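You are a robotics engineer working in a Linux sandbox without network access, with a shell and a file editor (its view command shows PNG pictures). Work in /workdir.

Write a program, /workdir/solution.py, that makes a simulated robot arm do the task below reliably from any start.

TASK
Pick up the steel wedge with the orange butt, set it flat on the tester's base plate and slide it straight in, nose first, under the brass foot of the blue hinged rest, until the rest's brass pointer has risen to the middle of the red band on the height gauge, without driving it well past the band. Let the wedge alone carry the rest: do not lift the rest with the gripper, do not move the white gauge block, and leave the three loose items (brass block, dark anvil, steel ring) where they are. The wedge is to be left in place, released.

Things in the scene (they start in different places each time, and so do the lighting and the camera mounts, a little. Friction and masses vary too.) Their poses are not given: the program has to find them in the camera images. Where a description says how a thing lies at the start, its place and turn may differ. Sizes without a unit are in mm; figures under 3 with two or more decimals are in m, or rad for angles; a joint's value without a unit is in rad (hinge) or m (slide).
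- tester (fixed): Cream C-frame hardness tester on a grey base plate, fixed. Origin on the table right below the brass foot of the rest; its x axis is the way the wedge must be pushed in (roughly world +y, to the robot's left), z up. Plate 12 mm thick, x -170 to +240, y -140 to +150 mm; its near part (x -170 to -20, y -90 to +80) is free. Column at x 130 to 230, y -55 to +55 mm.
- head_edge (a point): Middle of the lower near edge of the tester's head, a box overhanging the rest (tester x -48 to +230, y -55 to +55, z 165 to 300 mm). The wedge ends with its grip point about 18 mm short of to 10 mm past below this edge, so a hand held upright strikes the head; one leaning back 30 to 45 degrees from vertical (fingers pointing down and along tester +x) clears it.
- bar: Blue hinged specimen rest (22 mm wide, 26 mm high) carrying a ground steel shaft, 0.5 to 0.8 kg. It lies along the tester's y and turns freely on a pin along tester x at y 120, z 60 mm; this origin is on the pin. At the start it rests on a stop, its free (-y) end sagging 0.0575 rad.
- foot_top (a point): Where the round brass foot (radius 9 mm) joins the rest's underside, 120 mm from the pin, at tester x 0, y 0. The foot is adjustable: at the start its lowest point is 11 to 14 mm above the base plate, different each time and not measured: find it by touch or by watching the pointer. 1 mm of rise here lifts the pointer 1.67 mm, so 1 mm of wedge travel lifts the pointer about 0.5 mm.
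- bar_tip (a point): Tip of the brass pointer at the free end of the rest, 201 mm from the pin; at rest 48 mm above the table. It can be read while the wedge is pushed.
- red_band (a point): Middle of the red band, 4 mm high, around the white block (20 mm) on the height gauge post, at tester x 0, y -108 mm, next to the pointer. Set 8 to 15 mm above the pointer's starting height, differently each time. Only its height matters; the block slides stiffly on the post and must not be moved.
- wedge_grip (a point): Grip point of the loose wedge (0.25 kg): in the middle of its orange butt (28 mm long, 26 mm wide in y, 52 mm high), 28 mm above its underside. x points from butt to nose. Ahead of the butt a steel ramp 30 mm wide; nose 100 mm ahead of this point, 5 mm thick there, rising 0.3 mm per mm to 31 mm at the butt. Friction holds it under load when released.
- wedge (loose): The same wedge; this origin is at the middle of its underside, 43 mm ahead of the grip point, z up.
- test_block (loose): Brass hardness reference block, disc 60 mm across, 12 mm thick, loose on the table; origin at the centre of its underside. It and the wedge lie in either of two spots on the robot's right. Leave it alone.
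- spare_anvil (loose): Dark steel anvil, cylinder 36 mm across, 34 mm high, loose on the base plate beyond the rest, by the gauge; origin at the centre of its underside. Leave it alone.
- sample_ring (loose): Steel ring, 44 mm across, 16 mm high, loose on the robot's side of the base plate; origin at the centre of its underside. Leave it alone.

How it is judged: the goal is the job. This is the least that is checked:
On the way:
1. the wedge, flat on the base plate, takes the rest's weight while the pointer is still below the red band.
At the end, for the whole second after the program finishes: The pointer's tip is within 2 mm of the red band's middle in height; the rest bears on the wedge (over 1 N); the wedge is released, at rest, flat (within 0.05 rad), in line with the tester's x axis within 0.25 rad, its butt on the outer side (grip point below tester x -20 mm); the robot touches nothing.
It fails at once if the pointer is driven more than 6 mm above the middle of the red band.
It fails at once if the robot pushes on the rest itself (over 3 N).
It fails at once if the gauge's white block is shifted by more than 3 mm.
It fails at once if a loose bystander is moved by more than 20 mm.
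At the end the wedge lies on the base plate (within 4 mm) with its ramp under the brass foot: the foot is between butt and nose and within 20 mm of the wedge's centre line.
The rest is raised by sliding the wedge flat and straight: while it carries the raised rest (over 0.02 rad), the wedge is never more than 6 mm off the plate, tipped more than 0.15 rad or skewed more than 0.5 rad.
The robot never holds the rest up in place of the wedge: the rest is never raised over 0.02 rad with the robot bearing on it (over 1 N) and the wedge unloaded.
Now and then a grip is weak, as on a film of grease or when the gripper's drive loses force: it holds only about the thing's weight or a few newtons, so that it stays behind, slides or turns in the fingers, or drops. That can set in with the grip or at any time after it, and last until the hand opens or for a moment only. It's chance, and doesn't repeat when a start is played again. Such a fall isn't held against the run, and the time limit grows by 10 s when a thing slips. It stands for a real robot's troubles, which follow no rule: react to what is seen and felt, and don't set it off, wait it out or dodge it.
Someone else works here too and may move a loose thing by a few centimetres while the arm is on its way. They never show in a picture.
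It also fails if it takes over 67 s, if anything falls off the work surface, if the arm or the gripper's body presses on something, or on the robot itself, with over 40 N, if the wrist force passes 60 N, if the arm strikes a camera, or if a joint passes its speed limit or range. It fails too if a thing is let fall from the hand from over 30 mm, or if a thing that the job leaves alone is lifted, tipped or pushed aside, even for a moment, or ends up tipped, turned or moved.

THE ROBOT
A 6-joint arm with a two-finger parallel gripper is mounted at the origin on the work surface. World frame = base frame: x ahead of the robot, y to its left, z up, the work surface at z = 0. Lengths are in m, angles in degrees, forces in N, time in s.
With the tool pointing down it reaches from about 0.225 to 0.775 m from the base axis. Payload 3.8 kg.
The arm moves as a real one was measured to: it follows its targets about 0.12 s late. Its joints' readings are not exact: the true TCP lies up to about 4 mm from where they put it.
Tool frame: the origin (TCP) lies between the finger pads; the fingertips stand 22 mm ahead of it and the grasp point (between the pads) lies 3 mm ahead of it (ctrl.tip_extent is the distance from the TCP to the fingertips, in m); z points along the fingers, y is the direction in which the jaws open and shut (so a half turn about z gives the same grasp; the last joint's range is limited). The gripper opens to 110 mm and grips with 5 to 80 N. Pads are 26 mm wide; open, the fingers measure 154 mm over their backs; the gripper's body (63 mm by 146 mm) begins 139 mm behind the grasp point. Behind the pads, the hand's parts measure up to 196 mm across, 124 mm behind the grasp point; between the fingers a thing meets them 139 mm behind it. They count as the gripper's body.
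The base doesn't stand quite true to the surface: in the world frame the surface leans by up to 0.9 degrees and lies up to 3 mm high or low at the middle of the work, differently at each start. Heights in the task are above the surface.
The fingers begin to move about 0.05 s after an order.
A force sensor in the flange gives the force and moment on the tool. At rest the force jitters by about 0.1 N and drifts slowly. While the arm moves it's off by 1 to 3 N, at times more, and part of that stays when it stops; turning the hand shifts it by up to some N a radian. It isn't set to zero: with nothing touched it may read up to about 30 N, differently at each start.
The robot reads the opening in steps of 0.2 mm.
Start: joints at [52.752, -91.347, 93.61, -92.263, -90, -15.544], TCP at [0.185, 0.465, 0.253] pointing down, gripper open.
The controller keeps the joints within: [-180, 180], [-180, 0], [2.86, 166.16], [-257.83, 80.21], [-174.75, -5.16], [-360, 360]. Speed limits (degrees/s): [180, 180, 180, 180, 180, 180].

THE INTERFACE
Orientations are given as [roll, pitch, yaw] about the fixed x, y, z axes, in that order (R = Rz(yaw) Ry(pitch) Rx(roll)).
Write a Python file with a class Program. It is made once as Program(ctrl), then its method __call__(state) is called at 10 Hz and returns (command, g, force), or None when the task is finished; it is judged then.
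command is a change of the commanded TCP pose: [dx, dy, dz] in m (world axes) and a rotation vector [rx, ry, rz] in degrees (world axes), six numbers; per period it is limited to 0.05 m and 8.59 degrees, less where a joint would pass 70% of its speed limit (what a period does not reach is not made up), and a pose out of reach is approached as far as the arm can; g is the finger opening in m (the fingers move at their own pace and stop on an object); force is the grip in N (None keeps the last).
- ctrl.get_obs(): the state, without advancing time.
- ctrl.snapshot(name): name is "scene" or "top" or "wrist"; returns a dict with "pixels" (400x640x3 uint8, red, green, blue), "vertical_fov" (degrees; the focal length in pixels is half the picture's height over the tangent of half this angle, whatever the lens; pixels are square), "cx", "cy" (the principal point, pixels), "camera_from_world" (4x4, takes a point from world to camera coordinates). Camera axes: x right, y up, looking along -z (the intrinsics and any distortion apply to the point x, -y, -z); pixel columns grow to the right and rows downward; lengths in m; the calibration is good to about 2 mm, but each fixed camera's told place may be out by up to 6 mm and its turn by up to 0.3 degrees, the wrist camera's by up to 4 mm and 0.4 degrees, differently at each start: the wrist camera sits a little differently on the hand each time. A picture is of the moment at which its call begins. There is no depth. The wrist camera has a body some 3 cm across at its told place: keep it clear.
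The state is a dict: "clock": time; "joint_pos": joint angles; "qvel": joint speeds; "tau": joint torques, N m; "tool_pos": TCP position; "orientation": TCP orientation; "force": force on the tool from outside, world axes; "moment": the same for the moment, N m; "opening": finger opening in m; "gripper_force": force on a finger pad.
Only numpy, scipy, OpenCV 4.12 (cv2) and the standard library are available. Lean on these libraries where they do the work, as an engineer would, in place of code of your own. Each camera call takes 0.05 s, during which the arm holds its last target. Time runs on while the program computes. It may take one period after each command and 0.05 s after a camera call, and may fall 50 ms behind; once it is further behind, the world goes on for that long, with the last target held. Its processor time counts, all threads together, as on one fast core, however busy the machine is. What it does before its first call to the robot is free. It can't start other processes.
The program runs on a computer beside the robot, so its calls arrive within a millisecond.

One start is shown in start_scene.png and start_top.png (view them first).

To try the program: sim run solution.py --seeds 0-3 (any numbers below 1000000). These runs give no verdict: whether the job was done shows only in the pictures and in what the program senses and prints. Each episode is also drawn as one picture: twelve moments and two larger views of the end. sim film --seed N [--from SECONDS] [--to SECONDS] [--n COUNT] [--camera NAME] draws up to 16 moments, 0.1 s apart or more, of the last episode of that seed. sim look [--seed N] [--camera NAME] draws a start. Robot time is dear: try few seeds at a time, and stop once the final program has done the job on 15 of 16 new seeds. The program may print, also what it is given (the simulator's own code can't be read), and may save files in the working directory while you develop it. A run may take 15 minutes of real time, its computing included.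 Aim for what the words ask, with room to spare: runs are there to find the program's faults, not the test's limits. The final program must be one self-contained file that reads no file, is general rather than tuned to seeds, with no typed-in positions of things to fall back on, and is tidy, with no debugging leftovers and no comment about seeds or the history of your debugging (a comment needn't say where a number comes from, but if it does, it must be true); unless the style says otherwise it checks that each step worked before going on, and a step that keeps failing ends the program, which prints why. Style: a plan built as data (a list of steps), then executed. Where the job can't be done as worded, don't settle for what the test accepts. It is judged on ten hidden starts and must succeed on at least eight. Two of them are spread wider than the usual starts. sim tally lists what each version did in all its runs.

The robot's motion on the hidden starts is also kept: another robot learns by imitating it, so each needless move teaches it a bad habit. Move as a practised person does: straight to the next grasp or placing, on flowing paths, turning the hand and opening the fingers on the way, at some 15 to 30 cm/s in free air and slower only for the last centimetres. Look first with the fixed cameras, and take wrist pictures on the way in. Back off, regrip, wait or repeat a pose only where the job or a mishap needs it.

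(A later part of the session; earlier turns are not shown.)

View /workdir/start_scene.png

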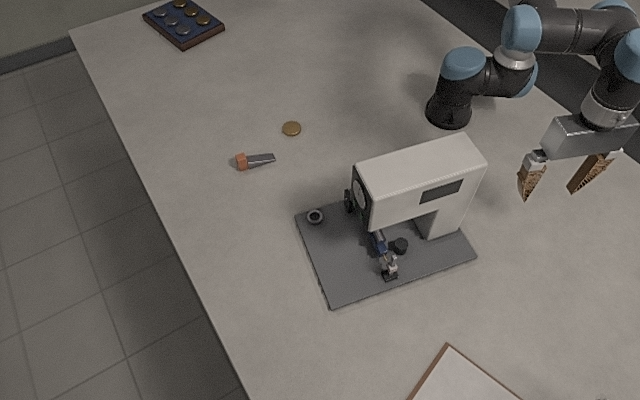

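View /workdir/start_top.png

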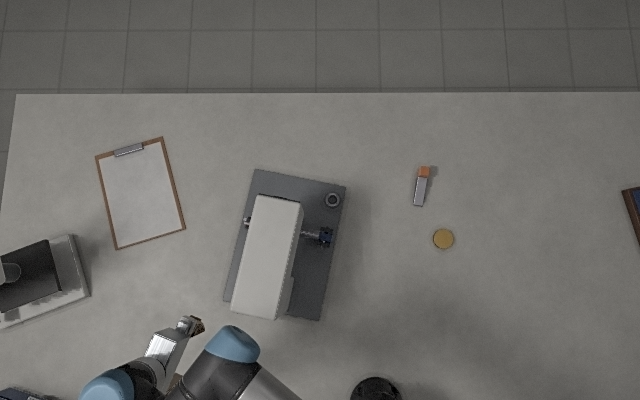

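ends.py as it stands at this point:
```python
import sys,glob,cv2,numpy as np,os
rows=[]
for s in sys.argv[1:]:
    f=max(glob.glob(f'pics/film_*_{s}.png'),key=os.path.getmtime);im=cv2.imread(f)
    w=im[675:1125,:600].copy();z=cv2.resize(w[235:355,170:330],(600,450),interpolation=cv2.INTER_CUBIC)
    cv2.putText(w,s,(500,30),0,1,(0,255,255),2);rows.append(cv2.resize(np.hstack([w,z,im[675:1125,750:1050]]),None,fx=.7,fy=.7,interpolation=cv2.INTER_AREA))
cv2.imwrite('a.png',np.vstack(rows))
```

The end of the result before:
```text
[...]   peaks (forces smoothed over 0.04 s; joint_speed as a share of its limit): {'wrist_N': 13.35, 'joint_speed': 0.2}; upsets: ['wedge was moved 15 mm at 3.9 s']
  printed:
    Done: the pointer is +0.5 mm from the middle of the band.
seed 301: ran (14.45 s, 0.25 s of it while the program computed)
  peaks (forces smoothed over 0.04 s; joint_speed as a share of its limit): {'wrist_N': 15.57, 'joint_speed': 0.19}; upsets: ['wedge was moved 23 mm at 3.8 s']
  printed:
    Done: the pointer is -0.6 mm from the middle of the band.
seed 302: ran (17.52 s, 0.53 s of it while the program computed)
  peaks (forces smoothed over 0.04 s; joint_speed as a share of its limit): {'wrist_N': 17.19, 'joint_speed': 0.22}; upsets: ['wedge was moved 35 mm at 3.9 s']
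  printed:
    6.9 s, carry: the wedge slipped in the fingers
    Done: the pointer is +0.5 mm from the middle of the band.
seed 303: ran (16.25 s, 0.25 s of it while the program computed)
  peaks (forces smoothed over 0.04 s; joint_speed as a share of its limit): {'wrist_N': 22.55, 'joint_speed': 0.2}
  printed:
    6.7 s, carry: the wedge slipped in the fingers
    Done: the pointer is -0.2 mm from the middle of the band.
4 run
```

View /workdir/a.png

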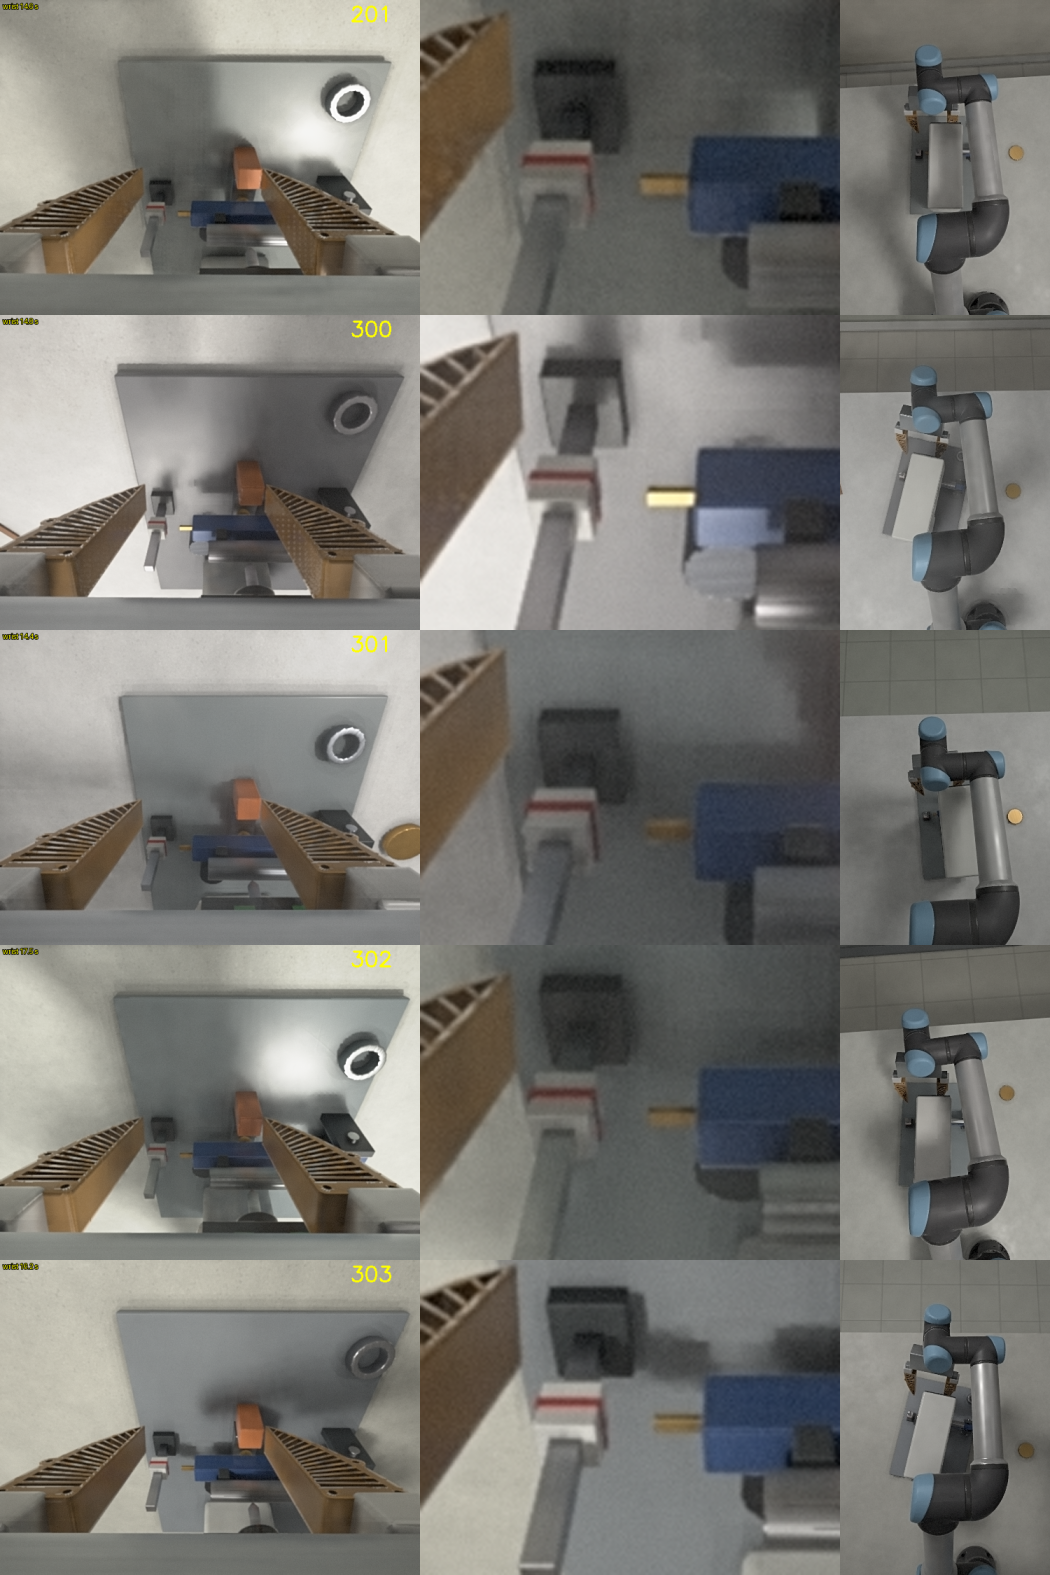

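```bash
cd /workdir && a=$(sim film --seed 302 --from 6.2 --to 7.7 --n 16 --camera wrist | awk '{print $2}'); b=$(sim film --seed 303 --from 6.0 --to 7.5 --n 16 --camera wrist | awk '{print $2}'); python3 - $a $b <<'EOF'
import sys,cv2,numpy as np
R=[]
for f in sys.argv[1:]:
    im=cv2.imread(f);t=[im[y*225:(y+1)*225,x*300:(x+1)*300] for y in range(4) for x in range(4)]
    c=[np.vstack([cv2.resize(u[:15,:60],(180,45)),cv2.resize(u[95:185,115:175],None,fx=3,fy=3,interpolation=cv2.INTER_CUBIC)]) for u in t]
    R+=[np.hstack(c[:8]),np.hstack(c[8:])]
cv2.imwrite('a.png',np.vstack(R))
EOF
```

View /workdir/a.png

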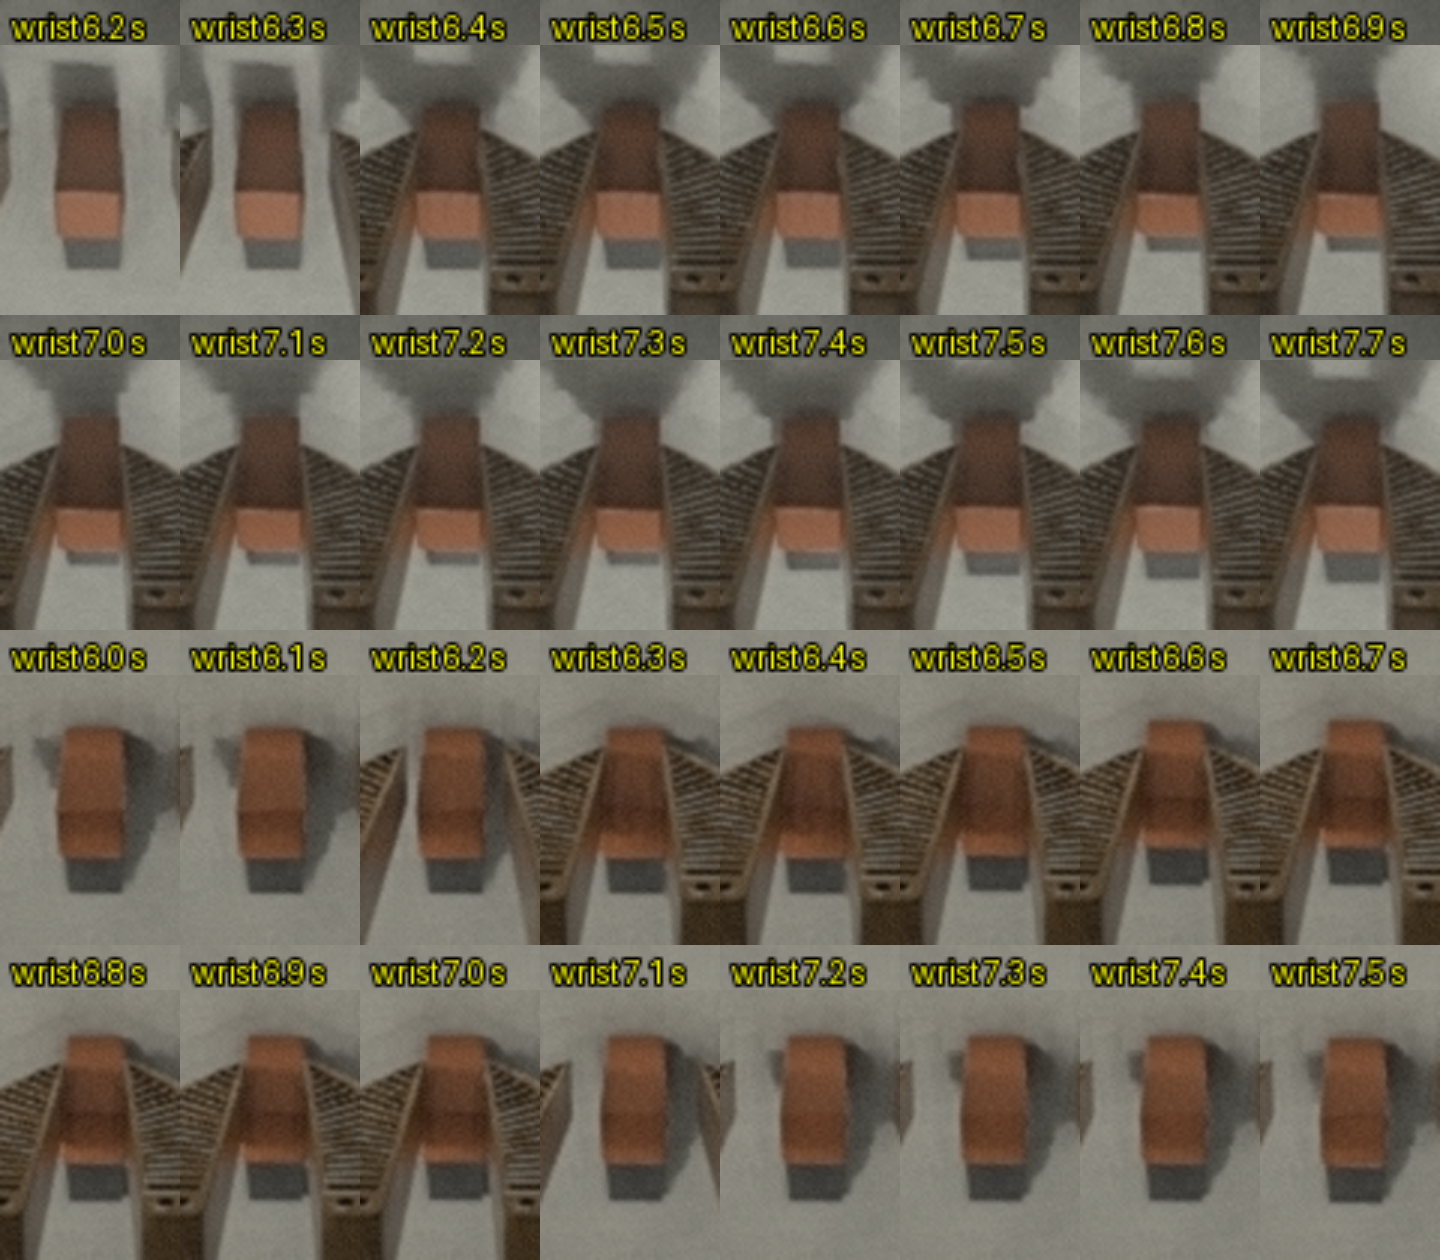

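```bash
cd /workdir && sim run solution.py --seeds 304-307 | grep -v drawn; python3 ends.py 304 305 306 307
```

View /workdir/a.png

```text
seed 304: ran (14.84 s, 0.24 s of it while the program computed)
  peaks (forces smoothed over 0.04 s; joint_speed as a share of its limit): {'wrist_N': 9.49, 'joint_speed': 0.26}
  printed:
    Done: the pointer is +1.2 mm from the middle of the band.
seed 305: ran (15.31 s, 0.21 s of it while the program computed)
  peaks (forces smoothed over 0.04 s; joint_speed as a share of its limit): {'wrist_N': 13.55, 'joint_speed': 0.2}; upsets: ['wedge was moved 32 mm at 3.5 s']
  printed:
    Done: the pointer is -0.9 mm from the middle of the band.
seed 306: ran (15.37 s, 0.12 s of it while the program computed)
  peaks (forces smoothed over 0.04 s; joint_speed as a share of its limit): {'wrist_N': 9.85, 'joint_speed': 0.2}; upsets: ['wedge was moved 31 mm at 3.4 s']
  printed:
    Done: the pointer is +0.4 mm from the middle of the band.
seed 307: ran (15.58 s, 0.23 s of it while the program computed)
  peaks (forces smoothed over 0.04 s; joint_speed as a share of its limit): {'wrist_N': 10.97, 'joint_speed': 0.25}
  printed:
    Done: the pointer is +0.5 mm from the middle of the band.
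4 run
```

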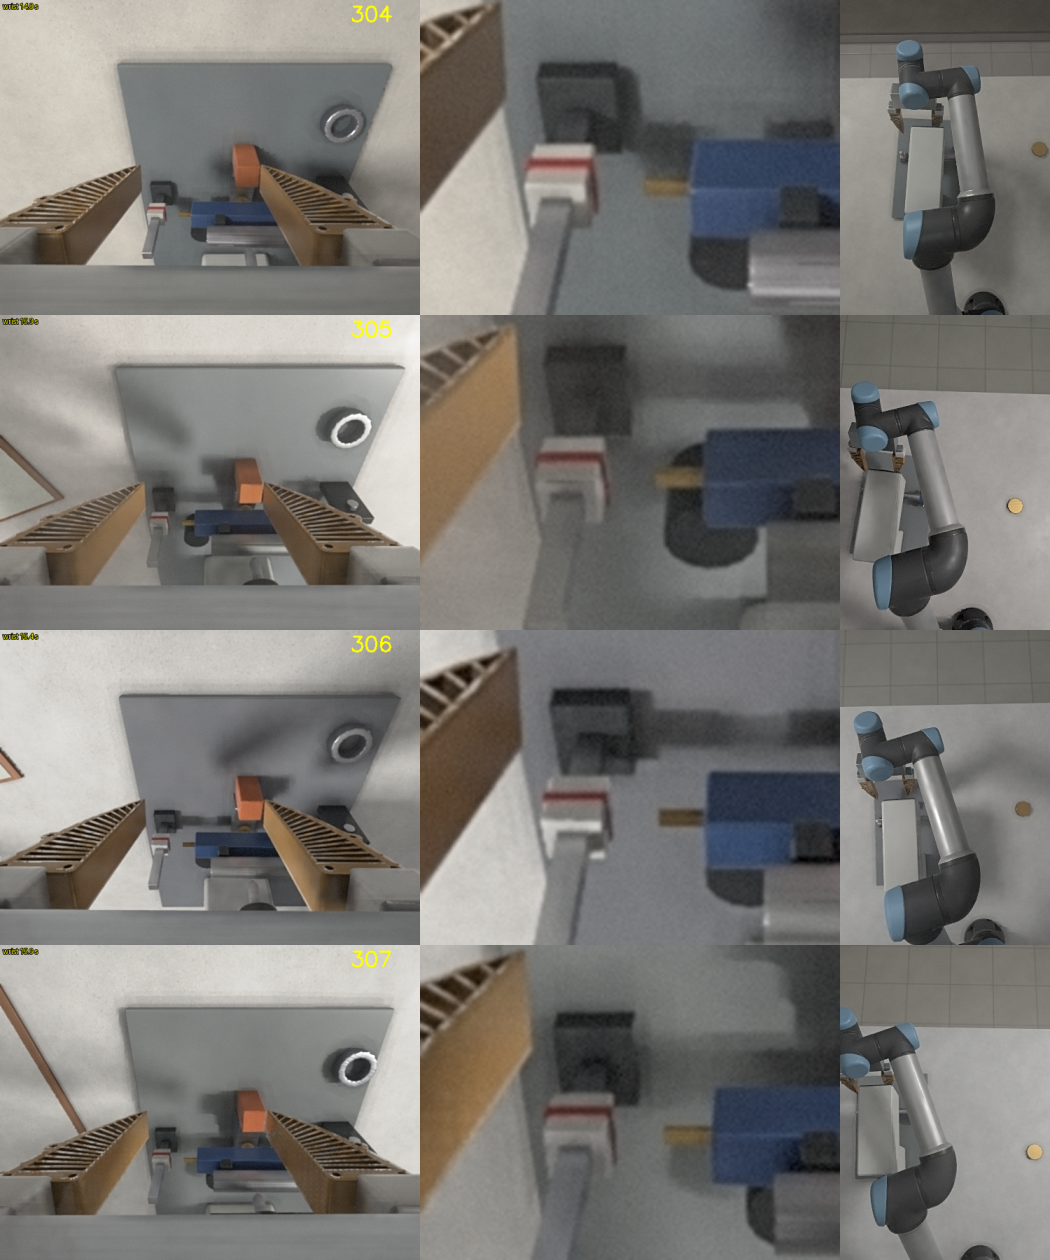

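```bash
cd /workdir && sim run solution.py --seeds 308-311 | grep -v drawn; python3 ends.py 308 309 310 311
```

View /workdir/a.png

```text
seed 308: ran (15.43 s, 0.33 s of it while the program computed)
  peaks (forces smoothed over 0.04 s; joint_speed as a share of its limit): {'wrist_N': 14.59, 'joint_speed': 0.23}; upsets: ['wedge was moved 21 mm at 3.3 s']
  printed:
    Done: the pointer is -0.4 mm from the middle of the band.
seed 309: ran (19.06 s, 0.46 s of it while the program computed)
  peaks (forces smoothed over 0.04 s; joint_speed as a share of its limit): {'wrist_N': 32.35, 'joint_speed': 0.25}
  printed:
    6.7 s, carry: the wedge slipped in the fingers
    8.5 s, carry: the wedge slipped in the fingers
    Done: the pointer is -0.0 mm from the middle of the band.
seed 310: ran (16.06 s, 0.11 s of it while the program computed)
  peaks (forces smoothed over 0.04 s; joint_speed as a share of its limit): {'wrist_N': 9.58, 'joint_speed': 0.26}
  printed:
    Done: the pointer is +0.8 mm from the middle of the band.
seed 311: ran (15.61 s, 0.31 s of it while the program computed)
  peaks (forces smoothed over 0.04 s; joint_speed as a share of its limit): {'wrist_N': 6.41, 'joint_speed': 0.27}
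  printed:
    Done: the pointer is +0.1 mm from the middle of the band.
4 run
```

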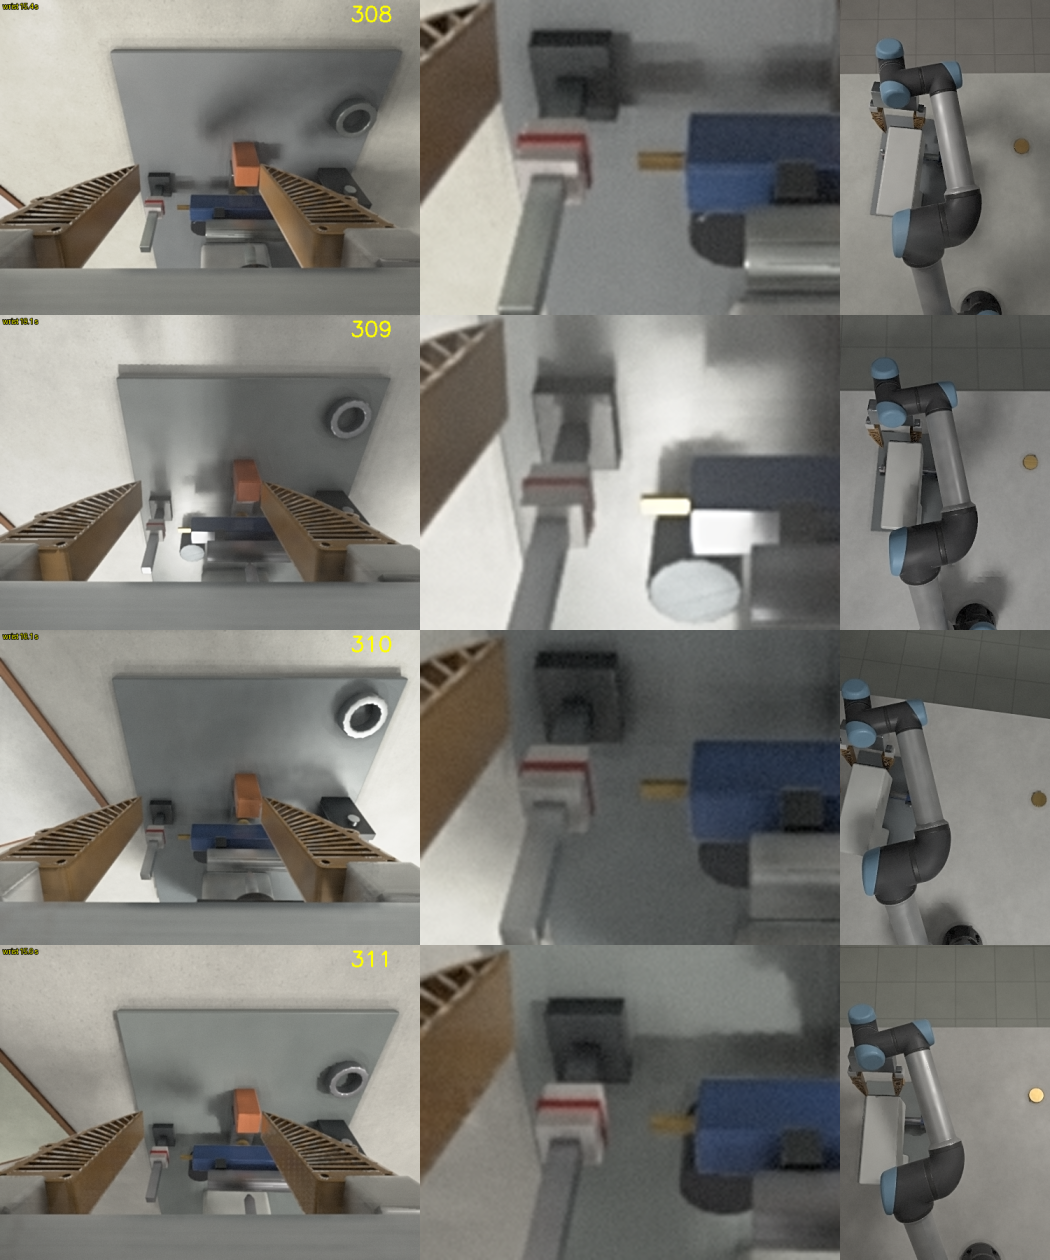

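```bash
cd /workdir && a=$(sim film --seed 309 --from 6.2 --to 7.7 --n 16 --camera wrist | awk '{print $2}'); b=$(sim film --seed 309 --from 7.9 --to 9.4 --n 16 --camera wrist | awk '{print $2}'); python3 - $a $b <<'EOF'
import sys,cv2,numpy as np
R=[]
for f in sys.argv[1:]:
    im=cv2.imread(f);t=[im[y*225:(y+1)*225,x*300:(x+1)*300] for y in range(4) for x in range(4)]
    c=[np.vstack([cv2.resize(u[:15,:60],(180,45)),cv2.resize(u[95:185,115:175],None,fx=3,fy=3,interpolation=cv2.INTER_CUBIC)]) for u in t]
    R+=[np.hstack(c[:8]),np.hstack(c[8:])]
cv2.imwrite('b.png',np.vstack(R))
EOF
sim run solution.py --seeds 312-315 | grep -v drawn; python3 ends.py 312 313 314 315; sim tally | tail -3
```

View /workdir/b.png

View /workdir/a.png

```text
seed 312: ran (14.45 s, 0.15 s of it while the program computed)
  peaks (forces smoothed over 0.04 s; joint_speed as a share of its limit): {'wrist_N': 10.83, 'joint_speed': 0.25}; upsets: ['wedge was moved 31 mm at 4.0 s']
  printed:
    Done: the pointer is -0.3 mm from the middle of the band.
seed 313: ran (15.13 s, 0.23 s of it while the program computed)
  peaks (forces smoothed over 0.04 s; joint_speed as a share of its limit): {'wrist_N': 12.59, 'joint_speed': 0.22}; upsets: ['wedge was moved 16 mm at 3.3 s']
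  printed:
    Done: the pointer is +0.0 mm from the middle of the band.
seed 314: ran (15.26 s, 0.21 s of it while the program computed)
  peaks (forces smoothed over 0.04 s; joint_speed as a share of its limit): {'wrist_N': 16.7, 'joint_speed': 0.23}; upsets: ['wedge was moved 18 mm at 3.6 s']
  printed:
    Done: the pointer is +0.0 mm from the middle of the band.
seed 315: ran (14.92 s, 0.27 s of it while the program computed)
  peaks (forces smoothed over 0.04 s; joint_speed as a share of its limit): {'wrist_N': 7.27, 'joint_speed': 0.33}
  printed:
    Done: the pointer is -0.3 mm from the middle of the band.
4 run
version 12, solution.py: 5 runs, on seeds 105,200-203; peak wrist force 24 N, highest fall 11 mm, largest shift of a thing to be left alone 4 mm
version 13, dev.py: 1 runs, on seeds 201; peak wrist force 20 N, highest fall 0 mm, largest shift of a thing to be left alone 0 mm
version 14, solution.py as it stands: 17 runs, on seeds 201,300-315; peak wrist force 32 N, highest fall 0 mm, largest shift of a thing to be left alone 6 mm
```

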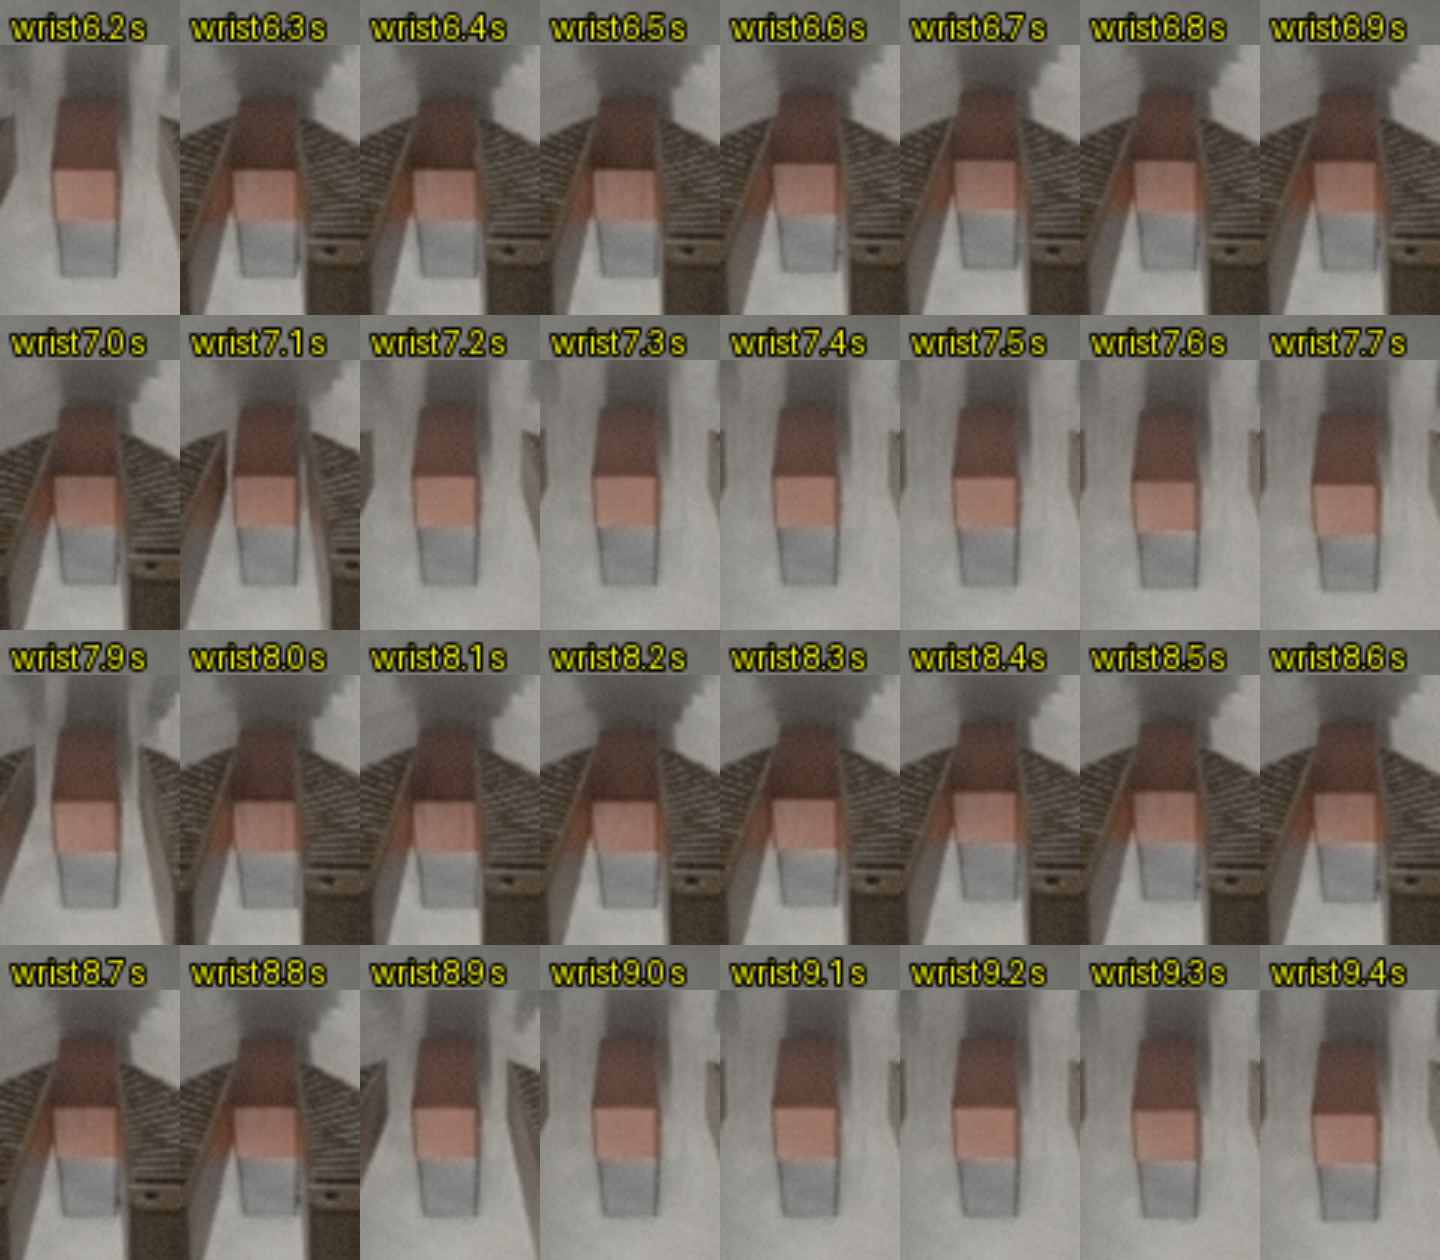

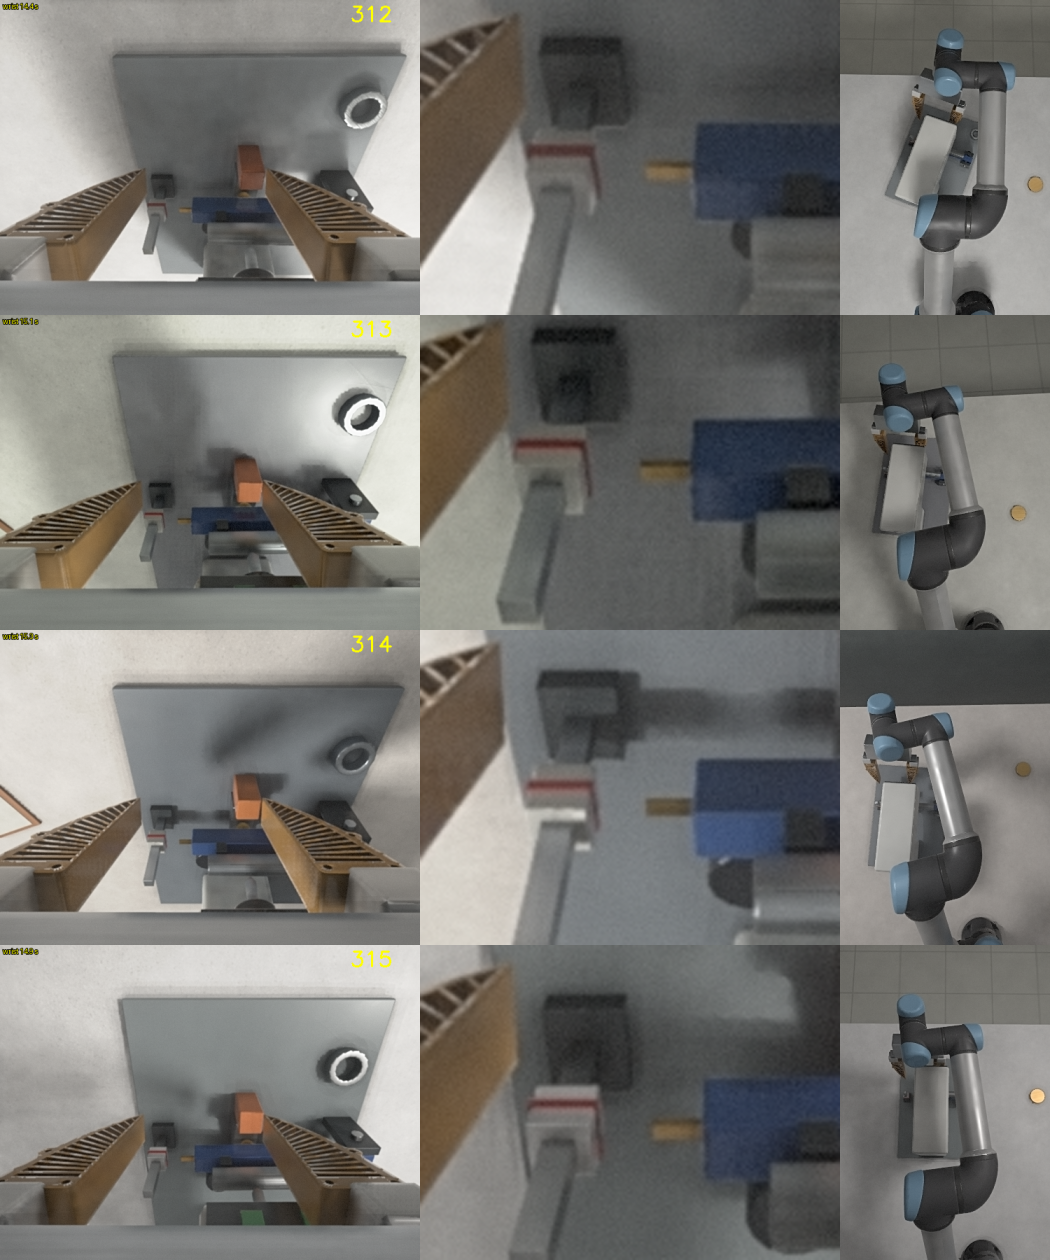

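```bash
cd /workdir && sim tally --help; sim film --help; cat > shift.py <<'EOF'
import sys,glob,cv2,numpy as np,os,subprocess
for s in sys.argv[1:]:
    for cam in('top',):
        f=subprocess.run(f'sim film --seed {s} --n 2 --camera {cam}',shell=True,capture_output=True,text=True).stdout.split()[-1]
        print(s,f,cv2.imread(f).shape)
EOF
python3 shift.py 300
```

```text
usage: sim tally [-h] [program]

positional arguments:
  program

options:
  -h, --help  show this help message and exit
usage: sim film [-h] [--seed SEED] [--from START] [--to STOP] [--n N]
                [--camera CAMERA]

options:
  -h, --help       show this help message and exit
  --seed SEED
  --from START
  --to STOP
  --n N
  --camera CAMERA
300 /workdir/pics/part_11_300.png (450, 1200, 3)
```

```bash
cd /workdir && cat > shift.py <<'EOF'
import sys,glob,cv2,numpy as np,os,subprocess
R=[]
for s in sys.argv[1:]:
    f=subprocess.run(f'sim film --seed {s} --n 2 --camera top',shell=True,capture_output=True,text=True).stdout.split()[-1]
    im=cv2.imread(f);a,b=im[:,:600],im[:,600:];c=[]
    for u in(a,b):
        h=cv2.cvtColor(cv2.blur(u,(3,3)),cv2.COLOR_BGR2HSV);m=((h[...,0]>12)&(h[...,0]<30)&(h[...,1]>75)).astype('u1');m[:,:310]=0;m[:,520:]=0;m[:130]=0
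        n,l,st,ce=cv2.connectedComponentsWithStats(m);i=1+st[1:,4].argmax() if n>1 else 0;c.append((ce[i],st[i,4]))
    print(s,c[0][0].round(1),(c[1][0]-c[0][0]).round(1),c[0][1],c[1][1])
    u=a[130:370,170:480].copy();cv2.putText(u,s,(5,20),0,.7,(0,255,255),2);R.append(u)
R+=[R[0]*0]*(-len(R)%5)
cv2.imwrite('a.png',np.vstack([np.hstack(R[i:i+5]) for i in range(0,len(R),5)]))
EOF
python3 shift.py 201 $(seq 300 315)
```

View /workdir/a.png

```text
201 [401.1 218. ] [-0.   0.1] 334 326
300 [396.9 251.1] [-0.  0.] 283 283
301 [399.1 266.3] [-0.2 -0. ] 378 370
302 [387.8 211.2] [-0.2  0. ] 331 326
303 [415.6 271.9] [-0.2 -0.1] 364 367
304 [434.6 212.8] [-0.2  0.1] 303 303
305 [399.3 272.3] [-0. -0.] 367 362
306 [411.  255.3] [-0. -0.] 300 301
307 [426.8 295.5] [-0. -0.] 341 329
308 [409.1 208.8] [-0.1 -0.2] 347 351
309 [421.5 210. ] [ 0.  -0.1] 312 313
310 [433.6 241.5] [0. 0.] 325 324
311 [429.4 214.7] [-0.4  0. ] 376 351
312 [428.5 262.9] [0. 0.] 353 349
313 [404.2 282.6] [-0.1 -0.1] 358 350
314 [411.4 198.8] [-0.1  0. ] 301 301
315 [431.  215.7] [-0.  -0.1] 349 332
```

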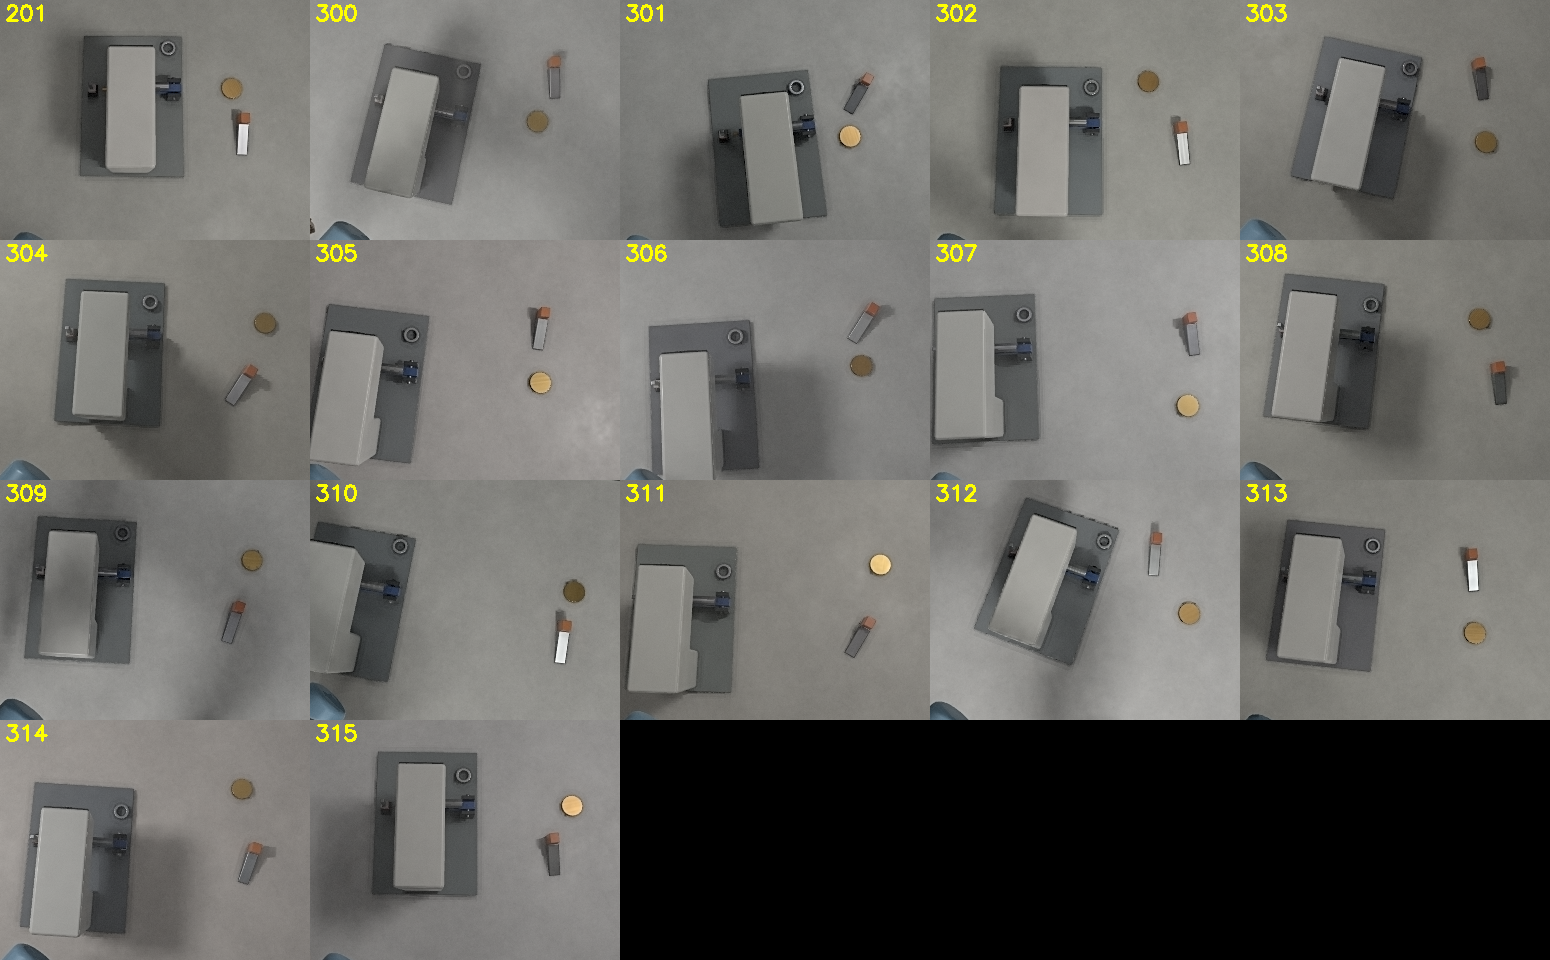

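```bash
cd /workdir && cat > shift2.py <<'EOF'
import sys,glob,cv2,numpy as np,os,subprocess
R=[]
for s in sys.argv[1:]:
    f=subprocess.run(f'sim film --seed {s} --n 2 --camera scene',shell=True,capture_output=True,text=True).stdout.split()[-1]
    im=cv2.imread(f);a,b=[cv2.cvtColor(u,cv2.COLOR_BGR2GRAY) for u in(im[:,:600],im[:,600:])]
    u=cv2.resize(np.dstack([a,a,b])[190:400,190:440],None,fx=2,fy=2,interpolation=cv2.INTER_CUBIC);u=cv2.convertScaleAbs(u,alpha=1.5);cv2.putText(u,s,(5,20),0,.7,(0,255,255),2);R.append(u)
R+=[R[0]*0]*(-len(R)%9)
for k in range(len(R)//9): cv2.imwrite('ab'[k]+'.png',np.vstack([np.hstack(R[i:i+3]) for i in range(9*k,9*k+9,3)]))
EOF
python3 shift2.py 201 $(seq 300 315)
```

View /workdir/a.png

View /workdir/b.png

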